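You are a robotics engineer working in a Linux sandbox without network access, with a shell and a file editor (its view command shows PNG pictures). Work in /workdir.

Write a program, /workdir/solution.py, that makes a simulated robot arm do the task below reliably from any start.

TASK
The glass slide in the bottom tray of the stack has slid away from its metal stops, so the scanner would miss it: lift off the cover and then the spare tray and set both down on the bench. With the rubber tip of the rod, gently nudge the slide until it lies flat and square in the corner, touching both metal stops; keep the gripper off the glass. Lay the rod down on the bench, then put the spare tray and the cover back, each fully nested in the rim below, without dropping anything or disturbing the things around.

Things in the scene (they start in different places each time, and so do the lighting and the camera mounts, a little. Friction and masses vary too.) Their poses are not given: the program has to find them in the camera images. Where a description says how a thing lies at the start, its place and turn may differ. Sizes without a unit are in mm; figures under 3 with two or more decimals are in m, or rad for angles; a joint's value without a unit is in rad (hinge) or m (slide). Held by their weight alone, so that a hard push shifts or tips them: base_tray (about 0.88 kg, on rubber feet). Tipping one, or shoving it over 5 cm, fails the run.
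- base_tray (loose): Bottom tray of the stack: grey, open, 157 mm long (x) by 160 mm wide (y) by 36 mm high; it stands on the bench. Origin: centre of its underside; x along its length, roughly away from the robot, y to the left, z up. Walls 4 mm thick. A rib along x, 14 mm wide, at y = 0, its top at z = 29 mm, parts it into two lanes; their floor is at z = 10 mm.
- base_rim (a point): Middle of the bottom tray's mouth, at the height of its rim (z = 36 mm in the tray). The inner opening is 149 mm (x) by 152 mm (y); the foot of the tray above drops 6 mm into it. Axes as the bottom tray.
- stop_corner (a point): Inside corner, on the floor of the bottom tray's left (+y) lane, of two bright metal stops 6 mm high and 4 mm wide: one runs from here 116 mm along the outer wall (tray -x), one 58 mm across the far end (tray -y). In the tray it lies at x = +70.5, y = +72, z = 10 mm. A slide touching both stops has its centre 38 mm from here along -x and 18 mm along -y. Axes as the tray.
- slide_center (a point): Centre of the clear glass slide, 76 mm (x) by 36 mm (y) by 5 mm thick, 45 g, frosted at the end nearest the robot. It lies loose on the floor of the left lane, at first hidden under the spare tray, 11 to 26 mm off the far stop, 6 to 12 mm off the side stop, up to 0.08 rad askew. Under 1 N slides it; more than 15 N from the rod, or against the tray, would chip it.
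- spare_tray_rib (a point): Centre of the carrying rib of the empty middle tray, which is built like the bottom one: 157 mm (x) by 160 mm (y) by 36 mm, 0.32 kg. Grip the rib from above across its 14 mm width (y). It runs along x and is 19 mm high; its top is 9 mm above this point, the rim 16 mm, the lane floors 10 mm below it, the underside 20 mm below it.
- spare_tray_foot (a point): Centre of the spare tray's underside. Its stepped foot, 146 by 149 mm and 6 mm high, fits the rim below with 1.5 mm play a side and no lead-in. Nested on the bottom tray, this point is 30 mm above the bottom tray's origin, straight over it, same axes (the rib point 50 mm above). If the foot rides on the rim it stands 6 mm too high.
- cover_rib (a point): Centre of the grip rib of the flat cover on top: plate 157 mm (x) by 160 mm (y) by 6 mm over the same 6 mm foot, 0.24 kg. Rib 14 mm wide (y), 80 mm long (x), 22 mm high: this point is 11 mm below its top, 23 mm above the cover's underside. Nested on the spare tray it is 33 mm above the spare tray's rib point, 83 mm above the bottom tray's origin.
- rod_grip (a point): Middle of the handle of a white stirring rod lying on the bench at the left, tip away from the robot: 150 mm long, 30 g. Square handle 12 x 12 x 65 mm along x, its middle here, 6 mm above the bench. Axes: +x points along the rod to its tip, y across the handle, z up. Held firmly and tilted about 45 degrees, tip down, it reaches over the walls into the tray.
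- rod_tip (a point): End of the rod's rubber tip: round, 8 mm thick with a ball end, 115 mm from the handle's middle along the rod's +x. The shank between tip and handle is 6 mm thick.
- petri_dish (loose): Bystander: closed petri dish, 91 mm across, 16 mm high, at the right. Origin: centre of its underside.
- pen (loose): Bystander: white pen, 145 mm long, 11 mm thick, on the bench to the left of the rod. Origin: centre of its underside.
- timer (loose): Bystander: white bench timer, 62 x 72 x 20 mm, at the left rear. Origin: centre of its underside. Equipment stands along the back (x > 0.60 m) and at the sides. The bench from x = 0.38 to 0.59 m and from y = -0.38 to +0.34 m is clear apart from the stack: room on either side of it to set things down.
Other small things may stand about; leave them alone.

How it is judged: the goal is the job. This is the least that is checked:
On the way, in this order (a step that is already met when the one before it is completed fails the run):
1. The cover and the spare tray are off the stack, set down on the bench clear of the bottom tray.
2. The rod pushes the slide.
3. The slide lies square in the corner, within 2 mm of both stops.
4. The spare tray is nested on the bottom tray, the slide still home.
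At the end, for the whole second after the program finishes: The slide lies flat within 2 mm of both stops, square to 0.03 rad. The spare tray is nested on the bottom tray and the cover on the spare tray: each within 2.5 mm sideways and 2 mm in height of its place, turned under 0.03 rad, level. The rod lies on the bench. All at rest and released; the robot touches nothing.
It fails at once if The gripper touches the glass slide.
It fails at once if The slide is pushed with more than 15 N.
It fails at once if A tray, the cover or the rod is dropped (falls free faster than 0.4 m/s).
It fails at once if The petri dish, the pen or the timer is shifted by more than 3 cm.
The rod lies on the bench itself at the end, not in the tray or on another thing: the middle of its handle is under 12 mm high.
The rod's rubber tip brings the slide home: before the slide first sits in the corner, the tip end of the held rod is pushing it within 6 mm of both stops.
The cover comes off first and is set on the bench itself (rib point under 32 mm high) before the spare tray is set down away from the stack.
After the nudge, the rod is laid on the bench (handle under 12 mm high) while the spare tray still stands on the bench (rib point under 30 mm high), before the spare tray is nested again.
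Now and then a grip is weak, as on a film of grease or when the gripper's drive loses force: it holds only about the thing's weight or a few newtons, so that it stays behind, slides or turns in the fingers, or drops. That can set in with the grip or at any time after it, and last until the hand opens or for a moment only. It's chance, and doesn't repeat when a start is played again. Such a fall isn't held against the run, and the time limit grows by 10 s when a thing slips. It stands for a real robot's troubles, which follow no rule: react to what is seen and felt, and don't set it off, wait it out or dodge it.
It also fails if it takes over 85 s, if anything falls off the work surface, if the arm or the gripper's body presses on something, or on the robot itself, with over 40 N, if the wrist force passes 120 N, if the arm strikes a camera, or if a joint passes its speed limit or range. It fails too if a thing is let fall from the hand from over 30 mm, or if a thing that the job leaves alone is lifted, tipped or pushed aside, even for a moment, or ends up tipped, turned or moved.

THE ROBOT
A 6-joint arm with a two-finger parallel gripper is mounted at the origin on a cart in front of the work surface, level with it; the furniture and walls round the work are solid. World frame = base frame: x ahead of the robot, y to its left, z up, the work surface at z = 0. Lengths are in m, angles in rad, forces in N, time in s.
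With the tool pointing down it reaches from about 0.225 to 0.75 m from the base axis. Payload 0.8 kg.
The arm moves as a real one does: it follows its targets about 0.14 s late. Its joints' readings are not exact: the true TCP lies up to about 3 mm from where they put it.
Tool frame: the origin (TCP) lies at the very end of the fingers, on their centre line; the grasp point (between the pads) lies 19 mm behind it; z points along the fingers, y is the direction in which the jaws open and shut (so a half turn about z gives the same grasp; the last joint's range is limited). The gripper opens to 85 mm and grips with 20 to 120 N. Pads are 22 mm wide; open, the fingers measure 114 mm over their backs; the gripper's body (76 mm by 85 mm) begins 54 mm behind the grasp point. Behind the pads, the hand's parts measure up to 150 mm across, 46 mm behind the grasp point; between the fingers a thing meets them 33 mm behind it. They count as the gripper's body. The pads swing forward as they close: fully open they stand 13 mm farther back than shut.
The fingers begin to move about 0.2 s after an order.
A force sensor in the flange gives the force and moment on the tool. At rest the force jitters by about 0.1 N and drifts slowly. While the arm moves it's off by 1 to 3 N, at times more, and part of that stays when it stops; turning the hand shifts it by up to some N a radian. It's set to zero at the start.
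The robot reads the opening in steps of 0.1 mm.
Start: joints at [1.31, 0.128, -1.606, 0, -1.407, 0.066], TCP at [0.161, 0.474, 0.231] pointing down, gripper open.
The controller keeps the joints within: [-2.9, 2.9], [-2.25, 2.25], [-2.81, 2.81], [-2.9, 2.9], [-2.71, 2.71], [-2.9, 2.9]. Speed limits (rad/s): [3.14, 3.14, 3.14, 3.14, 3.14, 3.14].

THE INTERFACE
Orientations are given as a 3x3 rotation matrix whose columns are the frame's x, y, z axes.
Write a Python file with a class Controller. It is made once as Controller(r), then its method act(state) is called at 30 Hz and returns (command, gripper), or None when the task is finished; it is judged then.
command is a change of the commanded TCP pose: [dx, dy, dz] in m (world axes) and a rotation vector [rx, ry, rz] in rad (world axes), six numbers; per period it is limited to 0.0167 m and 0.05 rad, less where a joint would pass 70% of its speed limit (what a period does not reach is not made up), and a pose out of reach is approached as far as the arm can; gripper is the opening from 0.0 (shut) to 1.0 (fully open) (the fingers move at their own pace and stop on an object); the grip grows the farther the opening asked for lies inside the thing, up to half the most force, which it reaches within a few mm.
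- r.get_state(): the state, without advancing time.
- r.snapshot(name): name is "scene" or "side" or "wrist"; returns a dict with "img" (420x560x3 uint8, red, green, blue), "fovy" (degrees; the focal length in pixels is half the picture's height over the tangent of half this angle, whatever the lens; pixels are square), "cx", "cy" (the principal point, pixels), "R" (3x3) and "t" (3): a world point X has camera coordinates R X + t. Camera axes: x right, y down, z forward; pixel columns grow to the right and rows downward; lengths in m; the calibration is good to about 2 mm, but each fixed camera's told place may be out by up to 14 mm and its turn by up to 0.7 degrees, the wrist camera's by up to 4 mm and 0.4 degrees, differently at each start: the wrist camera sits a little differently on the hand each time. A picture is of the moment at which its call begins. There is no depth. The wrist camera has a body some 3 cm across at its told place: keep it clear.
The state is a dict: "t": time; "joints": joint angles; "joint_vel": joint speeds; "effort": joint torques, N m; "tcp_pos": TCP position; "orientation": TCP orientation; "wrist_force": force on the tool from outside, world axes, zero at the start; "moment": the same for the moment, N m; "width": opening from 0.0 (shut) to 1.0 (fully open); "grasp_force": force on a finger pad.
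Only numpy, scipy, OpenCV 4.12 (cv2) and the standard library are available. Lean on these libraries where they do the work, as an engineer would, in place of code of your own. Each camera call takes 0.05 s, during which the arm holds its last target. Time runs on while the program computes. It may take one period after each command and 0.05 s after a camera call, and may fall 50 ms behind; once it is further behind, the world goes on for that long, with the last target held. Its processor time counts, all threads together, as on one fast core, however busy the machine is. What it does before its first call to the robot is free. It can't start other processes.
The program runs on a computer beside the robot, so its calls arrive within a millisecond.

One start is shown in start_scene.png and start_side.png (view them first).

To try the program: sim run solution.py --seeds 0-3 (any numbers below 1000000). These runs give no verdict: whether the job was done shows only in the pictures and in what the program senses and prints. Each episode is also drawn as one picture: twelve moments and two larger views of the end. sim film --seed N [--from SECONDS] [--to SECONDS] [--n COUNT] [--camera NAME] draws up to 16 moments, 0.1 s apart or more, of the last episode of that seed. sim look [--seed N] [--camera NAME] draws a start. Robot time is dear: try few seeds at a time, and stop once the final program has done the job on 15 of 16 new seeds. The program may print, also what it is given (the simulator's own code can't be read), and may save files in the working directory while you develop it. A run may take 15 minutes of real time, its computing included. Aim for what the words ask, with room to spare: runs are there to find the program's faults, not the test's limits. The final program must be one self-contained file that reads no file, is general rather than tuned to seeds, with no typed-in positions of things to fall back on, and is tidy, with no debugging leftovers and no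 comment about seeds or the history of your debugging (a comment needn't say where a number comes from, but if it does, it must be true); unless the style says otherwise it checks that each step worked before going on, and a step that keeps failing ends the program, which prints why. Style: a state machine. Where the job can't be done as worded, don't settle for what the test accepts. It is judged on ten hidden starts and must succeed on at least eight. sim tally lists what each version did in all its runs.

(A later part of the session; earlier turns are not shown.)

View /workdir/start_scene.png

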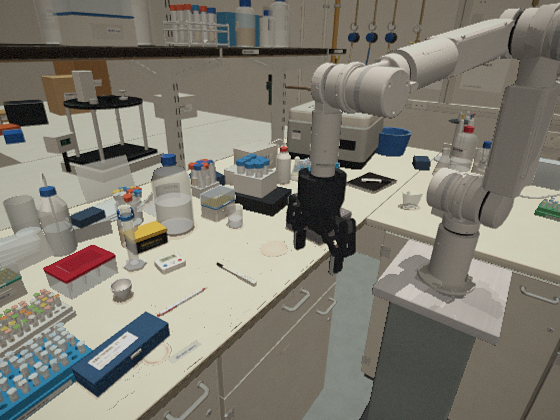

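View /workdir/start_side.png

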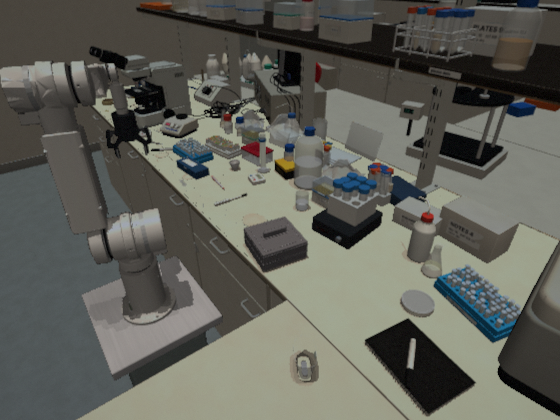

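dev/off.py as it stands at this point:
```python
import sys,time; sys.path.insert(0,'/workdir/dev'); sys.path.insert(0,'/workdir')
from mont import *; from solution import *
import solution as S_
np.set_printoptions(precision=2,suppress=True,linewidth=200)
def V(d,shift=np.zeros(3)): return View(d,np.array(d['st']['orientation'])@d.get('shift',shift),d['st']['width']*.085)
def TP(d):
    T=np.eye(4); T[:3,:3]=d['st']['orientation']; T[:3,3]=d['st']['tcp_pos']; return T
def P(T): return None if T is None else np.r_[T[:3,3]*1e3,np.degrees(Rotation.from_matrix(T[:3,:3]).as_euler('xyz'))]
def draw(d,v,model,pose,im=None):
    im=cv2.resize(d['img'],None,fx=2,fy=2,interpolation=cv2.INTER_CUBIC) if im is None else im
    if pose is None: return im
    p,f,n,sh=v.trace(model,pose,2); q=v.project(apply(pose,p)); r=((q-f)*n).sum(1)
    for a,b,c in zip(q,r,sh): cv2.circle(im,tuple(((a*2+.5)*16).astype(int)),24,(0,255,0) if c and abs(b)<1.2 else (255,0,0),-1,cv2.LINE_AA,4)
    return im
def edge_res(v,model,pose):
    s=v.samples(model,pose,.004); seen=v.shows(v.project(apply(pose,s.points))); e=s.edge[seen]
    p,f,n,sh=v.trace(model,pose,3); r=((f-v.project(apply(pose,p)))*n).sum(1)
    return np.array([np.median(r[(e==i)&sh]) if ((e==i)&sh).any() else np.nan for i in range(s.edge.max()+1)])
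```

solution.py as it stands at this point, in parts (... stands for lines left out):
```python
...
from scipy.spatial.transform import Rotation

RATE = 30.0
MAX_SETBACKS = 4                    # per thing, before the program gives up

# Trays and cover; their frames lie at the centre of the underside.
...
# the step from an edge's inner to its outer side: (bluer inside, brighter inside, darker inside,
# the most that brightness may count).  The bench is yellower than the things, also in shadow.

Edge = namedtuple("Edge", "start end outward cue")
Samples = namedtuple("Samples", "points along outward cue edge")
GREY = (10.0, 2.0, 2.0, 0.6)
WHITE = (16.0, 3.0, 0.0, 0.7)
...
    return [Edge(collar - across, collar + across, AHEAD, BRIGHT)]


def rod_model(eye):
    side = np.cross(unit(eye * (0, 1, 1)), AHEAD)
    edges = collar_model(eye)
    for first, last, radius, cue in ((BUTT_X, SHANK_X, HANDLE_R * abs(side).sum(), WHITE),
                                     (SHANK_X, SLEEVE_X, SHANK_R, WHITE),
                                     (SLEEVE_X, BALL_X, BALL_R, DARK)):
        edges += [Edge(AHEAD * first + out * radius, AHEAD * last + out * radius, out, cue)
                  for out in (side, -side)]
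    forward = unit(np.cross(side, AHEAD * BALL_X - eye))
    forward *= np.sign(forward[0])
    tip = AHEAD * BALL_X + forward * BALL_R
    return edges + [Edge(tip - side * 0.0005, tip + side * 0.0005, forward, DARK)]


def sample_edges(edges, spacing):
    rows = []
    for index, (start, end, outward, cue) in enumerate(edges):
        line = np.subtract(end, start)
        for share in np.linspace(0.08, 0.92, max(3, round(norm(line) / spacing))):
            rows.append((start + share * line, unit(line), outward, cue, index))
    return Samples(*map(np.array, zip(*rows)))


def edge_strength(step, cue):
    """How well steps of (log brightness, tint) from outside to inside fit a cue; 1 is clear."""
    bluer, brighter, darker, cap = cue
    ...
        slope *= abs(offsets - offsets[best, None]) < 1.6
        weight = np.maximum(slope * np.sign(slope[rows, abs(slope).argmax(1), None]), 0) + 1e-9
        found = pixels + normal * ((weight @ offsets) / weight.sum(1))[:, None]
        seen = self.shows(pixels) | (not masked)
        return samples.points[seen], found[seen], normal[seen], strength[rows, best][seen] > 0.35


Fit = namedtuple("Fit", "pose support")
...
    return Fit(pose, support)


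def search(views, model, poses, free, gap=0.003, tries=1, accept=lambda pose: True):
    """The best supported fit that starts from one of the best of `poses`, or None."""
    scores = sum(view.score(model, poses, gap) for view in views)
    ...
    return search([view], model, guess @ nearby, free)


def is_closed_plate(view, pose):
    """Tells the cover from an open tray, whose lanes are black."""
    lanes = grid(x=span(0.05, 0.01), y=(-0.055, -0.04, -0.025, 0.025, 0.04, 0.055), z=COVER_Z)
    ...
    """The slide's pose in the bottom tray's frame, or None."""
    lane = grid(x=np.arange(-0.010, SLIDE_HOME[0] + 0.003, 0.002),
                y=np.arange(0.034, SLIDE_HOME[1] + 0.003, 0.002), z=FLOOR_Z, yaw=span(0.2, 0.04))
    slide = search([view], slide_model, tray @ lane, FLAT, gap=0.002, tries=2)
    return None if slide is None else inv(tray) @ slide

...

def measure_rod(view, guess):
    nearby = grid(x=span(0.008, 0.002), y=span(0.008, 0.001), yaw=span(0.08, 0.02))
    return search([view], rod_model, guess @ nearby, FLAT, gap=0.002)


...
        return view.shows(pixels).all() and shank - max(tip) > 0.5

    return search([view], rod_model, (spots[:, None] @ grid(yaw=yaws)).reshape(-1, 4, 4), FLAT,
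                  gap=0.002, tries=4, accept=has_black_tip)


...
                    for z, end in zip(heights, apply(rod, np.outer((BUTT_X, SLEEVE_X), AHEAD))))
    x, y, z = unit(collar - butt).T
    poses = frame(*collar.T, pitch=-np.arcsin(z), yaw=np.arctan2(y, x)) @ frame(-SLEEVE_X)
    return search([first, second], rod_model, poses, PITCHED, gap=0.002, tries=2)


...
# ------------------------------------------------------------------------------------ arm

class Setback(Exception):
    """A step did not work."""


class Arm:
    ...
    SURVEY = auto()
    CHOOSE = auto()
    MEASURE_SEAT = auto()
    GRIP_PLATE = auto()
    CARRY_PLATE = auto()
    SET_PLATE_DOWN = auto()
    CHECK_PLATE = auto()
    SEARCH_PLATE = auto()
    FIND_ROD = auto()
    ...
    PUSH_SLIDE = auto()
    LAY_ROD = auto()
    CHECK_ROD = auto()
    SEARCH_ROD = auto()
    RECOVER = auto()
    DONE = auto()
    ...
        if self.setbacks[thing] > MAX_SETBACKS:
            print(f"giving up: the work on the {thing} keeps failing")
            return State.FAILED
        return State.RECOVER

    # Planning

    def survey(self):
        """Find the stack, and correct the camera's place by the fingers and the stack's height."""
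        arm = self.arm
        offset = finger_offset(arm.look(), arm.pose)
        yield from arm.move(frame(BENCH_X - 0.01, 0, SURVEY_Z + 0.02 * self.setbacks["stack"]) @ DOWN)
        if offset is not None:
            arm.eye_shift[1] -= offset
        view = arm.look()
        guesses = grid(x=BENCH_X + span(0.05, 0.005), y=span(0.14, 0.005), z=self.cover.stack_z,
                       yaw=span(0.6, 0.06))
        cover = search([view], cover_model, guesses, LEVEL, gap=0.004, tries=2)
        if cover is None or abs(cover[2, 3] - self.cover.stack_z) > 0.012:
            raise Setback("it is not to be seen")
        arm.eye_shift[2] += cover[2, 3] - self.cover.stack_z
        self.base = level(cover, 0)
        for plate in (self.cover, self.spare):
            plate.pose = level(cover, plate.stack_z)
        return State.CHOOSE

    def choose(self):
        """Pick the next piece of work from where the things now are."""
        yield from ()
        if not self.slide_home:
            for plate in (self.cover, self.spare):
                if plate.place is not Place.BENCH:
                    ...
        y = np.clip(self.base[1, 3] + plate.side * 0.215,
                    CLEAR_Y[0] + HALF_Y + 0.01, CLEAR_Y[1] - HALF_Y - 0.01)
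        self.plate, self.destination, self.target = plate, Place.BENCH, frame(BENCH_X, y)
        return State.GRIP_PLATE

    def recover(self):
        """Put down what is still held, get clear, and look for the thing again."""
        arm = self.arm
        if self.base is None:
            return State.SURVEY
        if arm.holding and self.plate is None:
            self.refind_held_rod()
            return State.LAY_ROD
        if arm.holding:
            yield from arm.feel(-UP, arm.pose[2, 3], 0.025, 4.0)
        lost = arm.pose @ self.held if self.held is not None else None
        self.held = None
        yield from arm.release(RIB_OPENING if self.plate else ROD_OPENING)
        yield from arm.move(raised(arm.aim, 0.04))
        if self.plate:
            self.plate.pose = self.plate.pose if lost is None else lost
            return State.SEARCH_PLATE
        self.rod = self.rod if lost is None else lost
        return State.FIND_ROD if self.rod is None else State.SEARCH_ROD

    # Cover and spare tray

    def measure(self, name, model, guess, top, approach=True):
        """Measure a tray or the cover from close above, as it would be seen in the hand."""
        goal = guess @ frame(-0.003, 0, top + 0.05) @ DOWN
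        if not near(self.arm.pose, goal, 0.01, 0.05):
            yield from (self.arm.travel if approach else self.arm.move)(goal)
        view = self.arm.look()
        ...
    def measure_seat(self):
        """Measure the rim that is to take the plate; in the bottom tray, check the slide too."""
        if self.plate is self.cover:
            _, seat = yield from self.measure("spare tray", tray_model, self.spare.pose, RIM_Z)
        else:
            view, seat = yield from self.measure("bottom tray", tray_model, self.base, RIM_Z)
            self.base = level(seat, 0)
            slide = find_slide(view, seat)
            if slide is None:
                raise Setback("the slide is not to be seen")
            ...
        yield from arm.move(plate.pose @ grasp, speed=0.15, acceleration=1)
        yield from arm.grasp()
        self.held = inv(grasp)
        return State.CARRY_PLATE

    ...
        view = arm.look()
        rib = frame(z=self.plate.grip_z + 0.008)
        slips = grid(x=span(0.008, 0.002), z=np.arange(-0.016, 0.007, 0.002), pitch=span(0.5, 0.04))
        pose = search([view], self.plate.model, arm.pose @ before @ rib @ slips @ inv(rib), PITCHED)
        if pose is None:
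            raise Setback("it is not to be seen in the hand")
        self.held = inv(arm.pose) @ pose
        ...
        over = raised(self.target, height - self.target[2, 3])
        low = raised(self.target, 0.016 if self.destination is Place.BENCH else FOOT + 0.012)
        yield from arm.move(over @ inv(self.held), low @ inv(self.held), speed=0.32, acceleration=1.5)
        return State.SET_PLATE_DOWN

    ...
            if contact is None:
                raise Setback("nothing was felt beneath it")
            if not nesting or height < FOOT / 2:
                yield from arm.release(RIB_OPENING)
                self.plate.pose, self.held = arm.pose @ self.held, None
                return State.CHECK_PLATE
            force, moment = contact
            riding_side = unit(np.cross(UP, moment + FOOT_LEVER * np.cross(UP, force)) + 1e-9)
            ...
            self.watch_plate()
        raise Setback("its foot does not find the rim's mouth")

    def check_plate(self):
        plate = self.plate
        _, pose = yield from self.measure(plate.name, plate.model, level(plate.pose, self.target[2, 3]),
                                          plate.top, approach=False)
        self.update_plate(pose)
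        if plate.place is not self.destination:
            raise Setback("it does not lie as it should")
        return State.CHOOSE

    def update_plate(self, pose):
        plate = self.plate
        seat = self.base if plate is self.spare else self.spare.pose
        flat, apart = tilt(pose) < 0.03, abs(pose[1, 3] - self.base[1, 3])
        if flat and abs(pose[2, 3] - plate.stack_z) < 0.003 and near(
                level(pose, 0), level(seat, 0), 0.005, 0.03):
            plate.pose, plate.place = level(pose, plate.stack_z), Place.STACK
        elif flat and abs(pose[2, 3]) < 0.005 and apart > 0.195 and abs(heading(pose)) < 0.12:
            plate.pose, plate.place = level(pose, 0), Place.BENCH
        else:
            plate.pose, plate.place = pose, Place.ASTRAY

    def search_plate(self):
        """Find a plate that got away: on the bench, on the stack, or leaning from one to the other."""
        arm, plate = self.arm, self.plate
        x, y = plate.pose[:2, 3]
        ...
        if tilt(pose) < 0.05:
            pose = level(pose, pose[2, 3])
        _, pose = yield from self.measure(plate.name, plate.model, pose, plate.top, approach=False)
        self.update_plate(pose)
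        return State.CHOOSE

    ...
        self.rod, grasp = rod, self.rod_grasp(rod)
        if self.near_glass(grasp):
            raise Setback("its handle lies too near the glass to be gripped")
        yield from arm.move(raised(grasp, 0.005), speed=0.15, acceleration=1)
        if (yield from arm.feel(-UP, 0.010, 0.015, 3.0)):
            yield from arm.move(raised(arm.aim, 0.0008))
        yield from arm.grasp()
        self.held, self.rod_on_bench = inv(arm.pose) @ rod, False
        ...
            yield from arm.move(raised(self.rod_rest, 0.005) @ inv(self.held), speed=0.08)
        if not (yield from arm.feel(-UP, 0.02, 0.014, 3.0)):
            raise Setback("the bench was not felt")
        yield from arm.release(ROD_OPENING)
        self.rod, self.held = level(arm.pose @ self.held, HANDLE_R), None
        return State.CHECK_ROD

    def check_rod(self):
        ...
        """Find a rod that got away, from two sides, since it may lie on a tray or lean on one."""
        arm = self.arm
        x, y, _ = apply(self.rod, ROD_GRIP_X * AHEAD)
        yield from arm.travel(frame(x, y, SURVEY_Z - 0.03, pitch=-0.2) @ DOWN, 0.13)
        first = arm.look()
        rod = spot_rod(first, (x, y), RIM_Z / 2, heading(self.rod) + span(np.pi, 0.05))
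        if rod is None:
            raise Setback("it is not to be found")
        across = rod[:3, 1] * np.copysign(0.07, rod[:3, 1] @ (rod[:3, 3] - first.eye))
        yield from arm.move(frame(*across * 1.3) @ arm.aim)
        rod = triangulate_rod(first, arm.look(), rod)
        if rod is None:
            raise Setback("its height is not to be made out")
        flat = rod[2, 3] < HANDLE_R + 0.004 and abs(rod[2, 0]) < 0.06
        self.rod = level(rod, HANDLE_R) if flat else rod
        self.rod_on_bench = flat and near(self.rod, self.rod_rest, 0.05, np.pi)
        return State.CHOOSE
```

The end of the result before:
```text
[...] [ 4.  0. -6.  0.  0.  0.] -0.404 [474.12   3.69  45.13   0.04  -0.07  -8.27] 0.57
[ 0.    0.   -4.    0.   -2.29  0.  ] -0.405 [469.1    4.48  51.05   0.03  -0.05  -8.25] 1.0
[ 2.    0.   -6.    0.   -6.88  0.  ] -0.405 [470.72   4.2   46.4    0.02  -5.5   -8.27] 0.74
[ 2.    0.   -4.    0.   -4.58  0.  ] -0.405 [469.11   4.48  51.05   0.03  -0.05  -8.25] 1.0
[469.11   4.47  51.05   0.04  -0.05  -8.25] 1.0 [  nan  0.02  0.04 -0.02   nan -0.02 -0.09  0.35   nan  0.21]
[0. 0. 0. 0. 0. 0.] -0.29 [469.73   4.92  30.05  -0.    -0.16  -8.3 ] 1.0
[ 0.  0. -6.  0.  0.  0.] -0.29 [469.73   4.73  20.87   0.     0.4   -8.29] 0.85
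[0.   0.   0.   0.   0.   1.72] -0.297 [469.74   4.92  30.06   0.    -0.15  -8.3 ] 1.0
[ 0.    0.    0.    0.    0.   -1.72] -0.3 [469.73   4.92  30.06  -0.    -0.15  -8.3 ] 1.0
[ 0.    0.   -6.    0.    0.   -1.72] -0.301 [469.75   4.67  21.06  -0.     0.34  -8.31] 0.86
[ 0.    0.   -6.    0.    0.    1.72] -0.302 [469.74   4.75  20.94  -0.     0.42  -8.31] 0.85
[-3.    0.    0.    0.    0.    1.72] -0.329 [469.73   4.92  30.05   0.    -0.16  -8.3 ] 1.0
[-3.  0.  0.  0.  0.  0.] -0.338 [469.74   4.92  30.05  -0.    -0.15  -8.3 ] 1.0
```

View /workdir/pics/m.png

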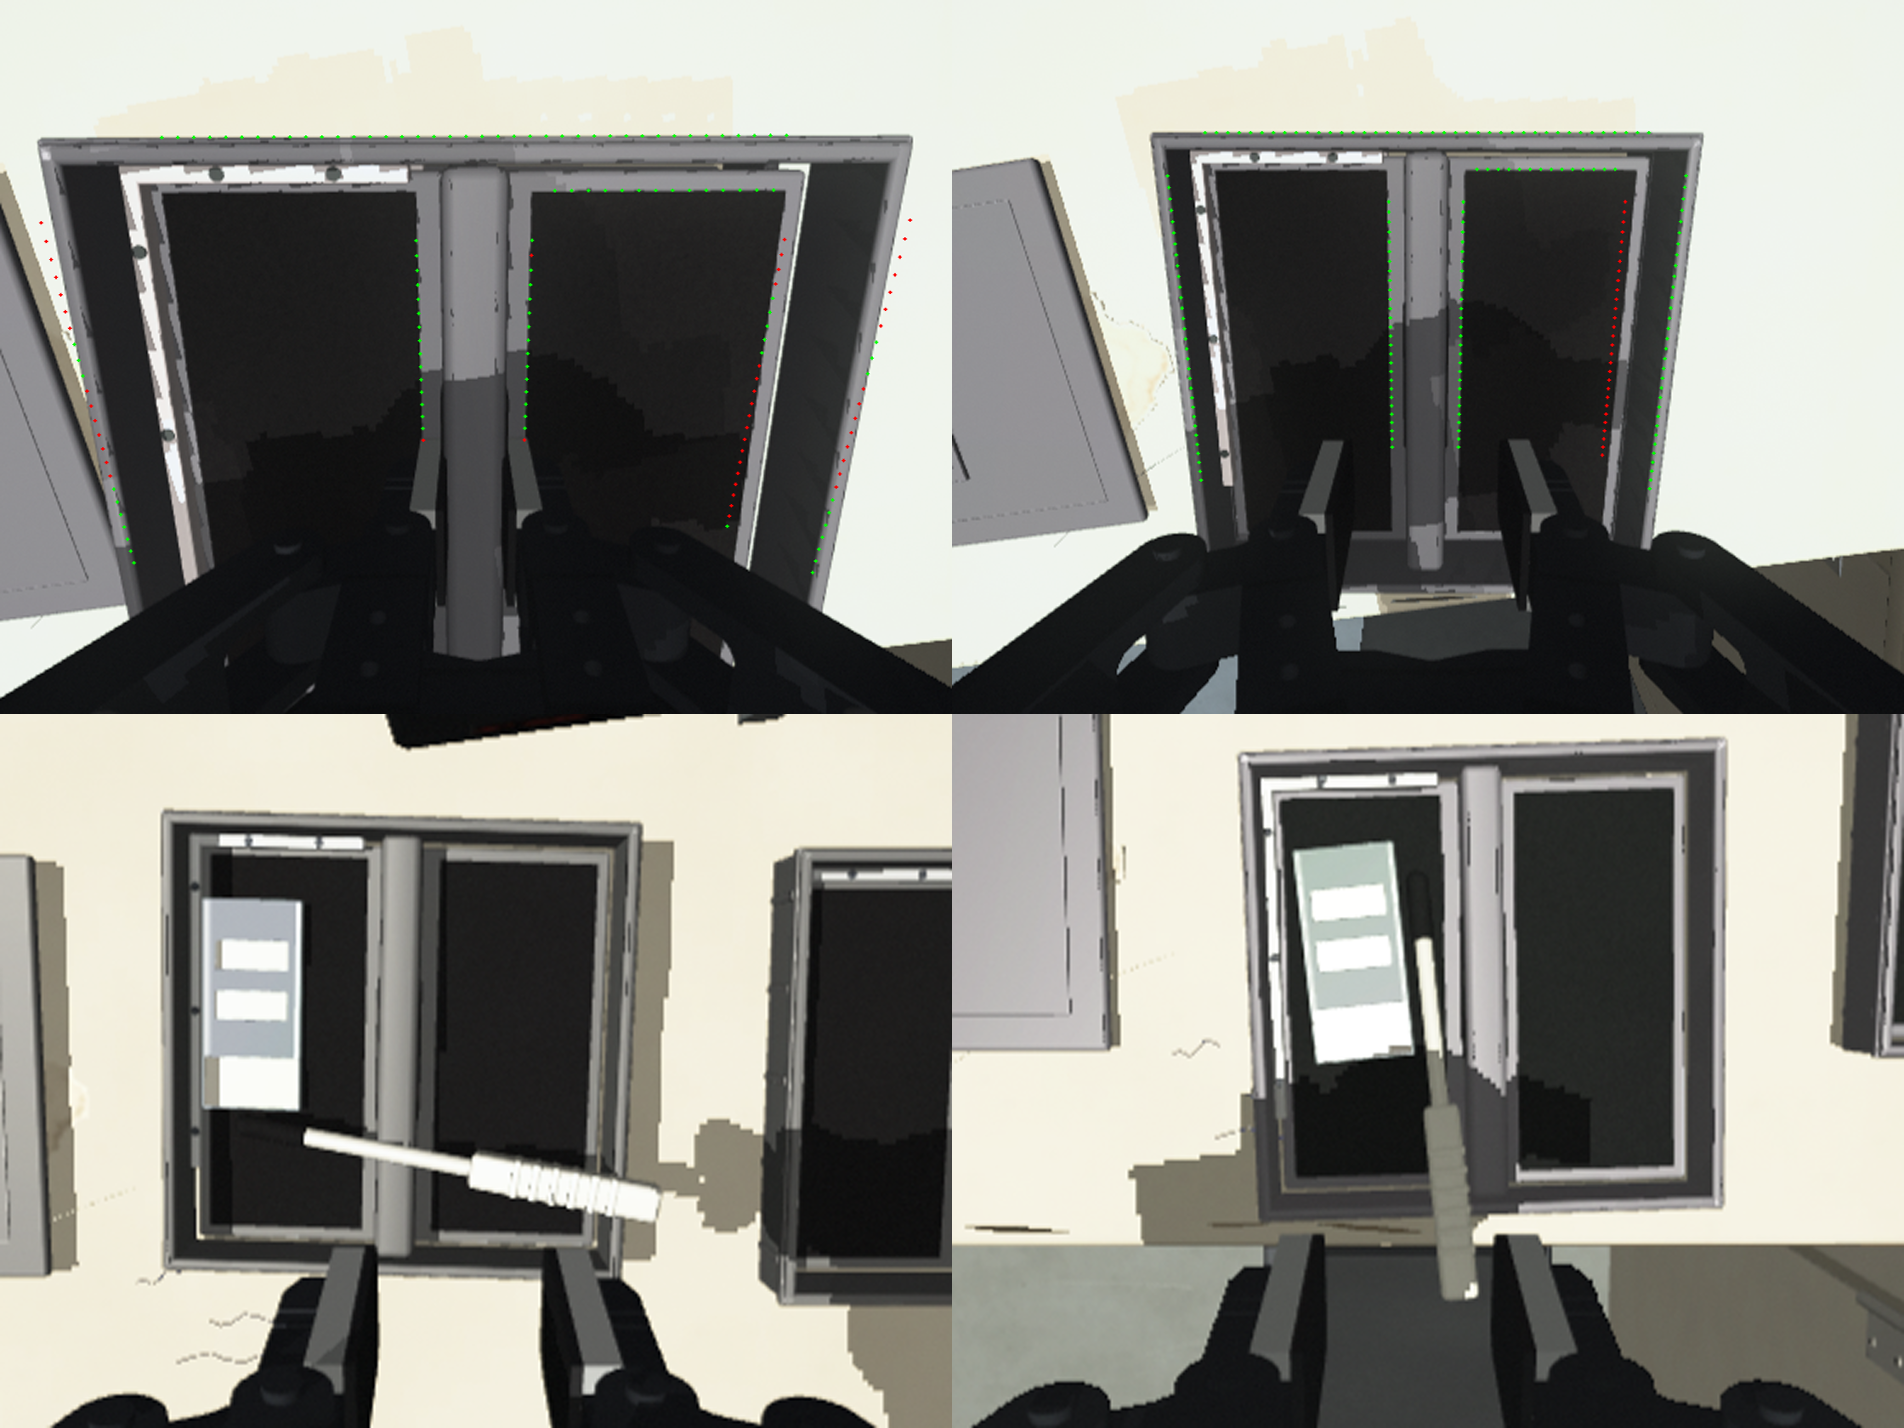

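```bash
cd /workdir; cat > dev/patch3.py <<'E'
s=open('/workdir/solution.py').read()
def R(a,b):
    global s
    assert s.count(a)==1,(s.count(a),a)
    s=s.replace(a,b)
def B(a,b,new):
    global s
    i=s.index(a); j=s.index(b,i); s=s[:i]+new+s[j:]
R('''Edge = namedtuple("Edge", "start end outward cue")
Samples = namedtuple("Samples", "points along outward cue edge")''','''Edge = namedtuple("Edge", "start end outward cue sure", defaults=[True])    # sure to show?
Samples = namedtuple("Samples", "points along outward cue sure edge")''')
B("def rod_model","def sample_edges",'''def rod_model(eye):
    side = np.cross(unit(eye * (0, 1, 1)), AHEAD)
    edges = collar_model(eye)
    for first, last, radius, cue in ((BUTT_X, SHANK_X, HANDLE_R * abs(side).sum(), WHITE),
                                     (SHANK_X, SLEEVE_X, SHANK_R, WHITE),
                                     (SLEEVE_X, BALL_X, BALL_R, DARK)):
        edges += [Edge(AHEAD * first + out * radius, AHEAD * last + out * radius, out, cue,
                       sure=cue is WHITE) for out in (side, -side)]
    forward = unit(np.cross(side, AHEAD * BALL_X - eye))
    forward *= np.sign(forward[0])
    tip = AHEAD * BALL_X + forward * BALL_R
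    return edges + [Edge(tip - side * 0.0005, tip + side * 0.0005, forward, DARK, sure=False)]


def rod_rough_model(eye):
    """The rod's white parts with the handle's ends, which tell it from ribs, rims and the pen."""
    ends = [Edge((BUTT_X + 0.001, -0.004, 0), (BUTT_X + 0.001, 0.004, 0), -AHEAD, WHITE)]
    for sign in (-1, 1):
        y = sign * (SHANK_R + HANDLE_R) / 2
        ends.append(Edge((SHANK_X - 0.002, y, 0), (SHANK_X + 0.002, y, 0), unit(AHEAD + 0.2 * sign * LEFT), WHITE))
    return [edge for edge in rod_model(eye) if edge.sure] + ends


''')
R("for index, (start, end, outward, cue) in enumerate(edges):","for index, (start, end, outward, cue, sure) in enumerate(edges):")
R("unit(line), outward, cue, index))","unit(line), outward, cue, sure, index))")
R("""        seen = self.shows(pixels) | (not masked)
        return samples.points[seen], found[seen], normal[seen], strength[rows, best][seen] > 0.35
""","""        sharp = strength[rows, best] > 0.35
        seen = (self.shows(pixels) | (not masked)) & (samples.sure | sharp)
        return samples.points[seen], found[seen], normal[seen], sharp[seen]
""")
B("def search(views","def is_closed_plate",'''def search(views, model, poses, free, gap, tries, guess=None, rough=None, accept=None):
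    """The best supported fit that starts from the guess or the best rated `poses`, or None."""
    def starts():
        if guess is not None:
            yield guess
        scores = sum(view.score(rough or model, poses, gap) for view in views)
        for _ in range(tries):
            start = poses[scores.argmax()]
            difference = abs(poses - start)[:, :3].max(1)
            scores[(difference[:, 3] < 1.5 * gap) & (difference[:, :3].max(1) < 0.05)] = -np.inf
            yield start

    best = Fit(None, 0.55)
    for start in starts():
        result = fit(views, model, start, free)
        if result.support > best.support and (accept is None or accept(result.pose)):
            best = result
        if best.support > 0.93:
            break
    return best.pose


def find_near(view, model, guess, free):
    """Find a tray or the cover within about a centimetre of a guess."""
    nearby = grid(x=span(0.012, 0.002), y=span(0.012, 0.002), z=span(0.008, 0.004),
                  yaw=span(0.06, 0.03))
    return search([view], model, guess @ nearby, free, gap=0.002, tries=4, guess=guess)


''')
R("slide = search([view], slide_model, tray @ lane, FLAT, gap=0.002, tries=2)","slide = search([view], slide_model, tray @ lane, FLAT, gap=0.002, tries=4)")
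R("return search([view], rod_model, guess @ nearby, FLAT, gap=0.002)","return search([view], rod_model, guess @ nearby, FLAT, gap=0.002, tries=2)")
R("gap=0.002, tries=4, accept=has_black_tip)","gap=0.002, tries=8, rough=rod_rough_model, accept=has_black_tip)")
R("return search([first, second], rod_model, poses, PITCHED, gap=0.002, tries=2)","return search([first, second], rod_model, poses, PITCHED, gap=0.002, tries=3)")
R('''        pose = search([view], self.plate.model, arm.pose @ before @ rib @ slips @ inv(rib), PITCHED)
''','''        guess = arm.pose @ before
        pose = search([view], self.plate.model, guess @ rib @ slips @ inv(rib), PITCHED,
                      gap=0.002, tries=5, guess=guess)
''')
B("    def survey","    def choose",'''    def survey(self):
        """Find the stack, and correct the camera's place by the fingers and the stack's height."""
        arm, cover = self.arm, self.cover
        offset = finger_offset(arm.look(), arm.pose)
        if offset is not None:
            arm.eye_shift[1] -= offset
        height = SURVEY_Z + 0.02 * (1 + self.setbacks["stack"])
        yield from arm.move(frame(BENCH_X - 0.025, 0, height) @ DOWN)
        guesses = grid(x=BENCH_X + span(0.09, 0.005), y=span(0.12, 0.005), z=cover.stack_z,
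                       yaw=span(0.48, 0.06))
        pose = search([arm.look()], cover_model, guesses, LEVEL, gap=0.004, tries=3,
                      accept=lambda found: abs(found[2, 3] - cover.stack_z) < 0.015)
        if pose is None:
            raise Setback("it is not to be seen")
        arm.opening = RIB_OPENING
        _, pose = yield from self.measure("cover", cover_model, pose, COVER_Z)
        arm.eye_shift[2] += pose[2, 3] - cover.stack_z
        self.base = level(pose, 0)
        for plate in (cover, self.spare):
            plate.pose = level(pose, plate.stack_z)
        return State.CHOOSE

''')
B("    def park(","    def recover",'''    def parking_spot(self, plate):
        return frame(BENCH_X, np.clip(self.base[1, 3] + plate.side * 0.215,
                                      CLEAR_Y[0] + HALF_Y + 0.01, CLEAR_Y[1] - HALF_Y - 0.01))

    def park(self, plate):
        self.plate, self.destination, self.target = plate, Place.BENCH, self.parking_spot(plate)
        return State.GRIP_PLATE

''')
B("    def recover","    # Cover and spare",'''    def recover(self):
        """Put down what is still held, open the hand, and look for the thing again."""
        arm, plate, in_hand = self.arm, self.plate, self.arm.holding
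        if self.base is None:
            return State.SURVEY
        if in_hand and plate is None:
            self.refind_held_rod()
            return State.LAY_ROD
        if in_hand:
            yield from arm.feel(-UP, arm.pose[2, 3], 0.02, 3.0)
        yield from self.let_go()
        if plate is None:
            return State.FIND_ROD if self.rod is None else State.SEARCH_ROD
        return State.CHECK_PLATE if in_hand else State.SEARCH_PLATE

    def let_go(self):
        """Open the hand and note where its load was last."""
        if self.held is not None:
            pose, self.held = self.arm.pose @ self.held, None
            if self.plate:
                self.plate.pose = pose
            else:
                self.rod = pose
        yield from self.arm.release(RIB_OPENING if self.plate else ROD_OPENING)

''')
R('''                yield from arm.release(RIB_OPENING)
                self.plate.pose, self.held = arm.pose @ self.held, None
''','''                yield from self.let_go()
''')
R('''        yield from arm.release(ROD_OPENING)
        self.rod, self.held = level(arm.pose @ self.held, HANDLE_R), None
''','''        yield from self.let_go()
        self.rod = level(self.rod, HANDLE_R)
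''')
B("    def check_plate","    def search_plate",'''    def check_plate(self):
        """Rise from the plate and see how it lies."""
        plate = self.plate
        guess = level(plate.pose, plate.pose[2, 3])
        _, pose = yield from self.measure(plate.name, plate.model, guess, plate.top, approach=False)
        self.update_plate(plate, pose)
        if plate.place is not self.destination:
            raise Setback("it is not yet where it belongs", State.CHOOSE)
        return State.CHOOSE

    def update_plate(self, plate, pose):
        seat = self.base if plate is self.spare else self.spare.pose
        flat = tilt(pose) < 0.025
        beyond_spot = plate.side * (pose - self.parking_spot(plate))[1, 3]
        if flat and abs(pose[2, 3] - plate.stack_z) < 0.0022 and near(
                level(pose, 0), level(seat, 0), 0.004, 0.03):
            plate.pose, plate.place = level(pose, plate.stack_z), Place.STACK
        elif flat and abs(pose[2, 3]) < 0.005 and beyond_spot > -0.012 and abs(heading(pose)) < 0.12:
            plate.pose, plate.place = level(pose, 0), Place.BENCH
        else:
            plate.pose, plate.place = pose, Place.ASTRAY

''')
R("""        self.update_plate(pose)
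""","""        self.update_plate(plate, pose)
""")
R('''    """A step did not work."""
''','''    """A step did not work; `resume` names the state to go on with if no recovery is needed."""

    def __init__(self, reason, resume=None):
        super().__init__(reason)
        self.resume = resume
''')
R("        return State.RECOVER\n","        return setback.resume or State.RECOVER\n")
R("MAX_SETBACKS = 4 ","MAX_SETBACKS = 5 ")
R('''self.spare.pose, RIM_Z)
''','''self.spare.pose, RIM_Z)
            self.update_plate(self.spare, seat)
            if self.spare.place is not Place.STACK:
                raise Setback("the spare tray is no longer nested", State.CHOOSE)
''')
R('''            self.base = level(seat, 0)
            slide = find_slide(view, seat)''','''            self.base = level(seat, 0)
            self.slide = slide = find_slide(view, seat)''')
R("""        yield from arm.move(raised(grasp, 0.005), speed=0.15, acceleration=1)
        if (yield from arm.feel(-UP, 0.010, 0.015, 3.0)):
""","""        gap, speed = (0.005, 0.014) if self.rod_on_bench else (0.025, 0.022)
        yield from arm.move(raised(grasp, gap), speed=0.15, acceleration=1)
        if (yield from arm.feel(-UP, gap + 0.005, speed, 3.0)):
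""")
R("""        yield from arm.travel(frame(x, y, SURVEY_Z - 0.03, pitch=-0.2) @ DOWN, 0.13)
""","""        height = SURVEY_Z + 0.02 * (self.setbacks["rod"] - 2)
        yield from arm.travel(frame(x - 0.055, y, height, pitch=-0.2) @ DOWN, 0.13)
""")
R("""        across = rod[:3, 1] * np.copysign(0.07, rod[:3, 1] @ (rod[:3, 3] - first.eye))
        yield from arm.move(frame(*across * 1.3) @ arm.aim)
""","""        across = rod[:3, 1] * np.copysign(0.075, rod[:3, 1] @ (rod[:3, 3] - first.eye - AHEAD * 0.05))
        yield from arm.move(frame(*across) @ arm.aim)
""")
R("""        self.rod_on_bench = flat and near(self.rod, self.rod_rest, 0.05, np.pi)
""","""        ends = apply(self.rod, np.outer((BUTT_X, BALL_X), AHEAD))
        self.rod_on_bench = flat and ends[:, 1].min() > self.cover.pose[1, 3] + HALF_Y + 0.02
""")
open('/workdir/solution.py','w').write(s)
E
python3 dev/patch3.py; cd dev; cat > t5.py <<'E'
from off import *
def shot(n,t): return min(load(n)[1],key=lambda d:abs(d['st']['t']-t))
for n,ts,c,y in (('r63571',(53.9,58.2,59.8),(.45,-.05),1.4),('r26361',(36.2,38,39.7,41.4),(.40,0),0)):
    for d in load(n)[1]:
        if d['tag'].startswith('SEARCH_ROD'):
            v=V(d); t=time.process_time(); r=spot_rod(v,c,.018,y+span(np.pi,.05)); print(n,d['tag'],P(r),round(time.process_time()-t,2),r is not None and fit([v],rod_model,r,FLAT).support)
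sh=[d for d in load('r63571')[1] if d['tag'].startswith('SEARCH_ROD')]
for a,b in((0,1),(3,4)):
    r=spot_rod(V(sh[a]),(.45,-.05),.018,span(np.pi,.05)); r=triangulate_rod(V(sh[a]),V(sh[b]),r); print(P(r),fit([V(sh[a]),V(sh[b])],rod_model,r,PITCHED).support)
for t in (63.4,65.3):
    d=shot('r63571',t); v=V(d); q=measure_rod(v,d['rod']); print(d['tag'],P(q),q is not None and (fit([v],rod_model,q,FLAT).support,edge_res(v,rod_model,q) if 0 else ''))
for n in ['r8176','r48944','r63571','r26361']:
    for d in load(n)[1]:
        if d['tag'].startswith('FIND_ROD'): v=V(d); t=time.process_time(); r=spot_rod(v,(BENCH_X,LEFT_Y),HANDLE_R,span(1.2,.04)); print(n,P(r),round(time.process_time()-t,2),fit([v],rod_model,r,FLAT).support)
E
OMP_NUM_THREADS=1 python3 t5.py
cat > t6.py <<'E'
# replay of all plate measurements with perturbed guesses
from off import *
rng=np.random.default_rng(0); bad=0;N=0;T=[]
for n in sys.argv[1].split(','):
    ev=load(n)[2]
    for d in load(n)[1]:
        tg=d['tag'].split('@')[0]
        if tg not in('GRIP_PLATE','CHECK_PLATE','CARRY_PLATE','SET_PLATE_DOWN'): continue
        v=V(d); g=TP(d)@d['held'] if d['held'] is not None else d['plate']
        m=cover_model if is_closed_plate(v,g) else tray_model
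        ref=find_near(v,m,g,PITCHED); sup=fit([v],m,ref,PITCHED).support; errs=[]
        for k in range(6):
            t=time.process_time(); r=find_near(v,m,ref@frame(*rng.uniform(-1,1,3)*[.009,.009,.007],yaw=rng.uniform(-.04,.04)),PITCHED); T.append(time.process_time()-t)
            e=99 if r is None else abs(P(inv(ref)@r)).max(); errs.append(e); N+=1; bad+=e>.5
        if max(errs)>.5 or sup<.93 or abs(P(inv(g)@ref)).max()>2: print(n,d['tag'],m.__name__,round(sup,2),P(inv(g)@ref),np.array(errs))
print(bad,N,np.mean(T),max(T))
E
OMP_NUM_THREADS=1 python3 t6.py r8176,r48944,r63571,r26361,r37149
```

```text
r63571 SEARCH_ROD@55.7 [446.1  -60.87  18.     0.     0.    77.37] 0.84 0.7714285714285715
r63571 SEARCH_ROD@56.9 [452.1  -62.81  18.     0.     0.    81.22] 0.82 0.9863013698630136
r63571 SEARCH_ROD@58.5 [446.15 -60.9   18.     0.     0.    77.6 ] 0.81 0.9
r63571 SEARCH_ROD@60.0 [446.07 -60.85  18.     0.     0.    77.5 ] 0.89 0.8428571428571429
r63571 SEARCH_ROD@61.2 [452.41 -62.44  18.     0.     0.    81.31] 0.52 0.972972972972973
r26361 SEARCH_ROD@36.5 [358.11  -5.38  18.     0.     0.     6.08] 1.23 0.9230769230769231
r26361 SEARCH_ROD@38.2 [358.06  -5.4   18.     0.     0.     6.12] 0.88 0.9696969696969697
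r26361 SEARCH_ROD@39.9 [358.11  -5.41  18.     0.     0.     6.13] 0.92 0.9545454545454546
r26361 SEARCH_ROD@41.6 [358.1   -5.41  18.     0.     0.     6.12] 0.5 0.9545454545454546
[450.07 -60.7   38.77   0.07  12.71  79.68] 0.8811188811188811
[450.07 -60.69  38.62   0.09  12.13  79.62] 0.875
GRIP_ROD@63.5 [452.6  -61.69  38.73   0.16  12.14  79.89] (np.float64(0.44680851063829785), '')
GRIP_ROD@65.3 None False
r8176 [437.58 372.93   6.     0.     0.    -0.25] 0.06 1.0
r48944 [503.62 393.59   6.     0.     0.     0.45] 0.08 1.0
r63571 [463.49 429.61   6.     0.     0.    22.9 ] 0.07 1.0
r26361 [428.95 439.77   6.     0.     0.     1.34] 0.07 1.0
Traceback (most recent call last):
ValueError: not enough values to unpack (expected 2, got 0)

During handling of the above exception, another exception occurred:

Traceback (most recent call last):
  File "/workdir/dev/t6.py", line 11, in <module>
    ref=find_near(v,m,g,PITCHED); sup=fit([v],m,ref,PITCHED).support; errs=[]
                                      ~~~^^^^^^^^^^^^^^^^^^^
  File "/workdir/solution.py", line 311, in fit
    traces = [view.trace(model, pose, reach) for view in views]
              ~~~~~~~~~~^^^^^^^^^^^^^^^^^^^^
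  File "/workdir/solution.py", line 279, in trace
    samples = self.samples(model, pose, 0.004)
  File "/workdir/solution.py", line 256, in samples
    return sample_edges(model(apply(inv(pose), self.eye)), spacing)
                                    ~~~^^^^^^
numpy.linalg.LinAlgError: 0-dimensional array given. Array must be at least two-dimensional
```

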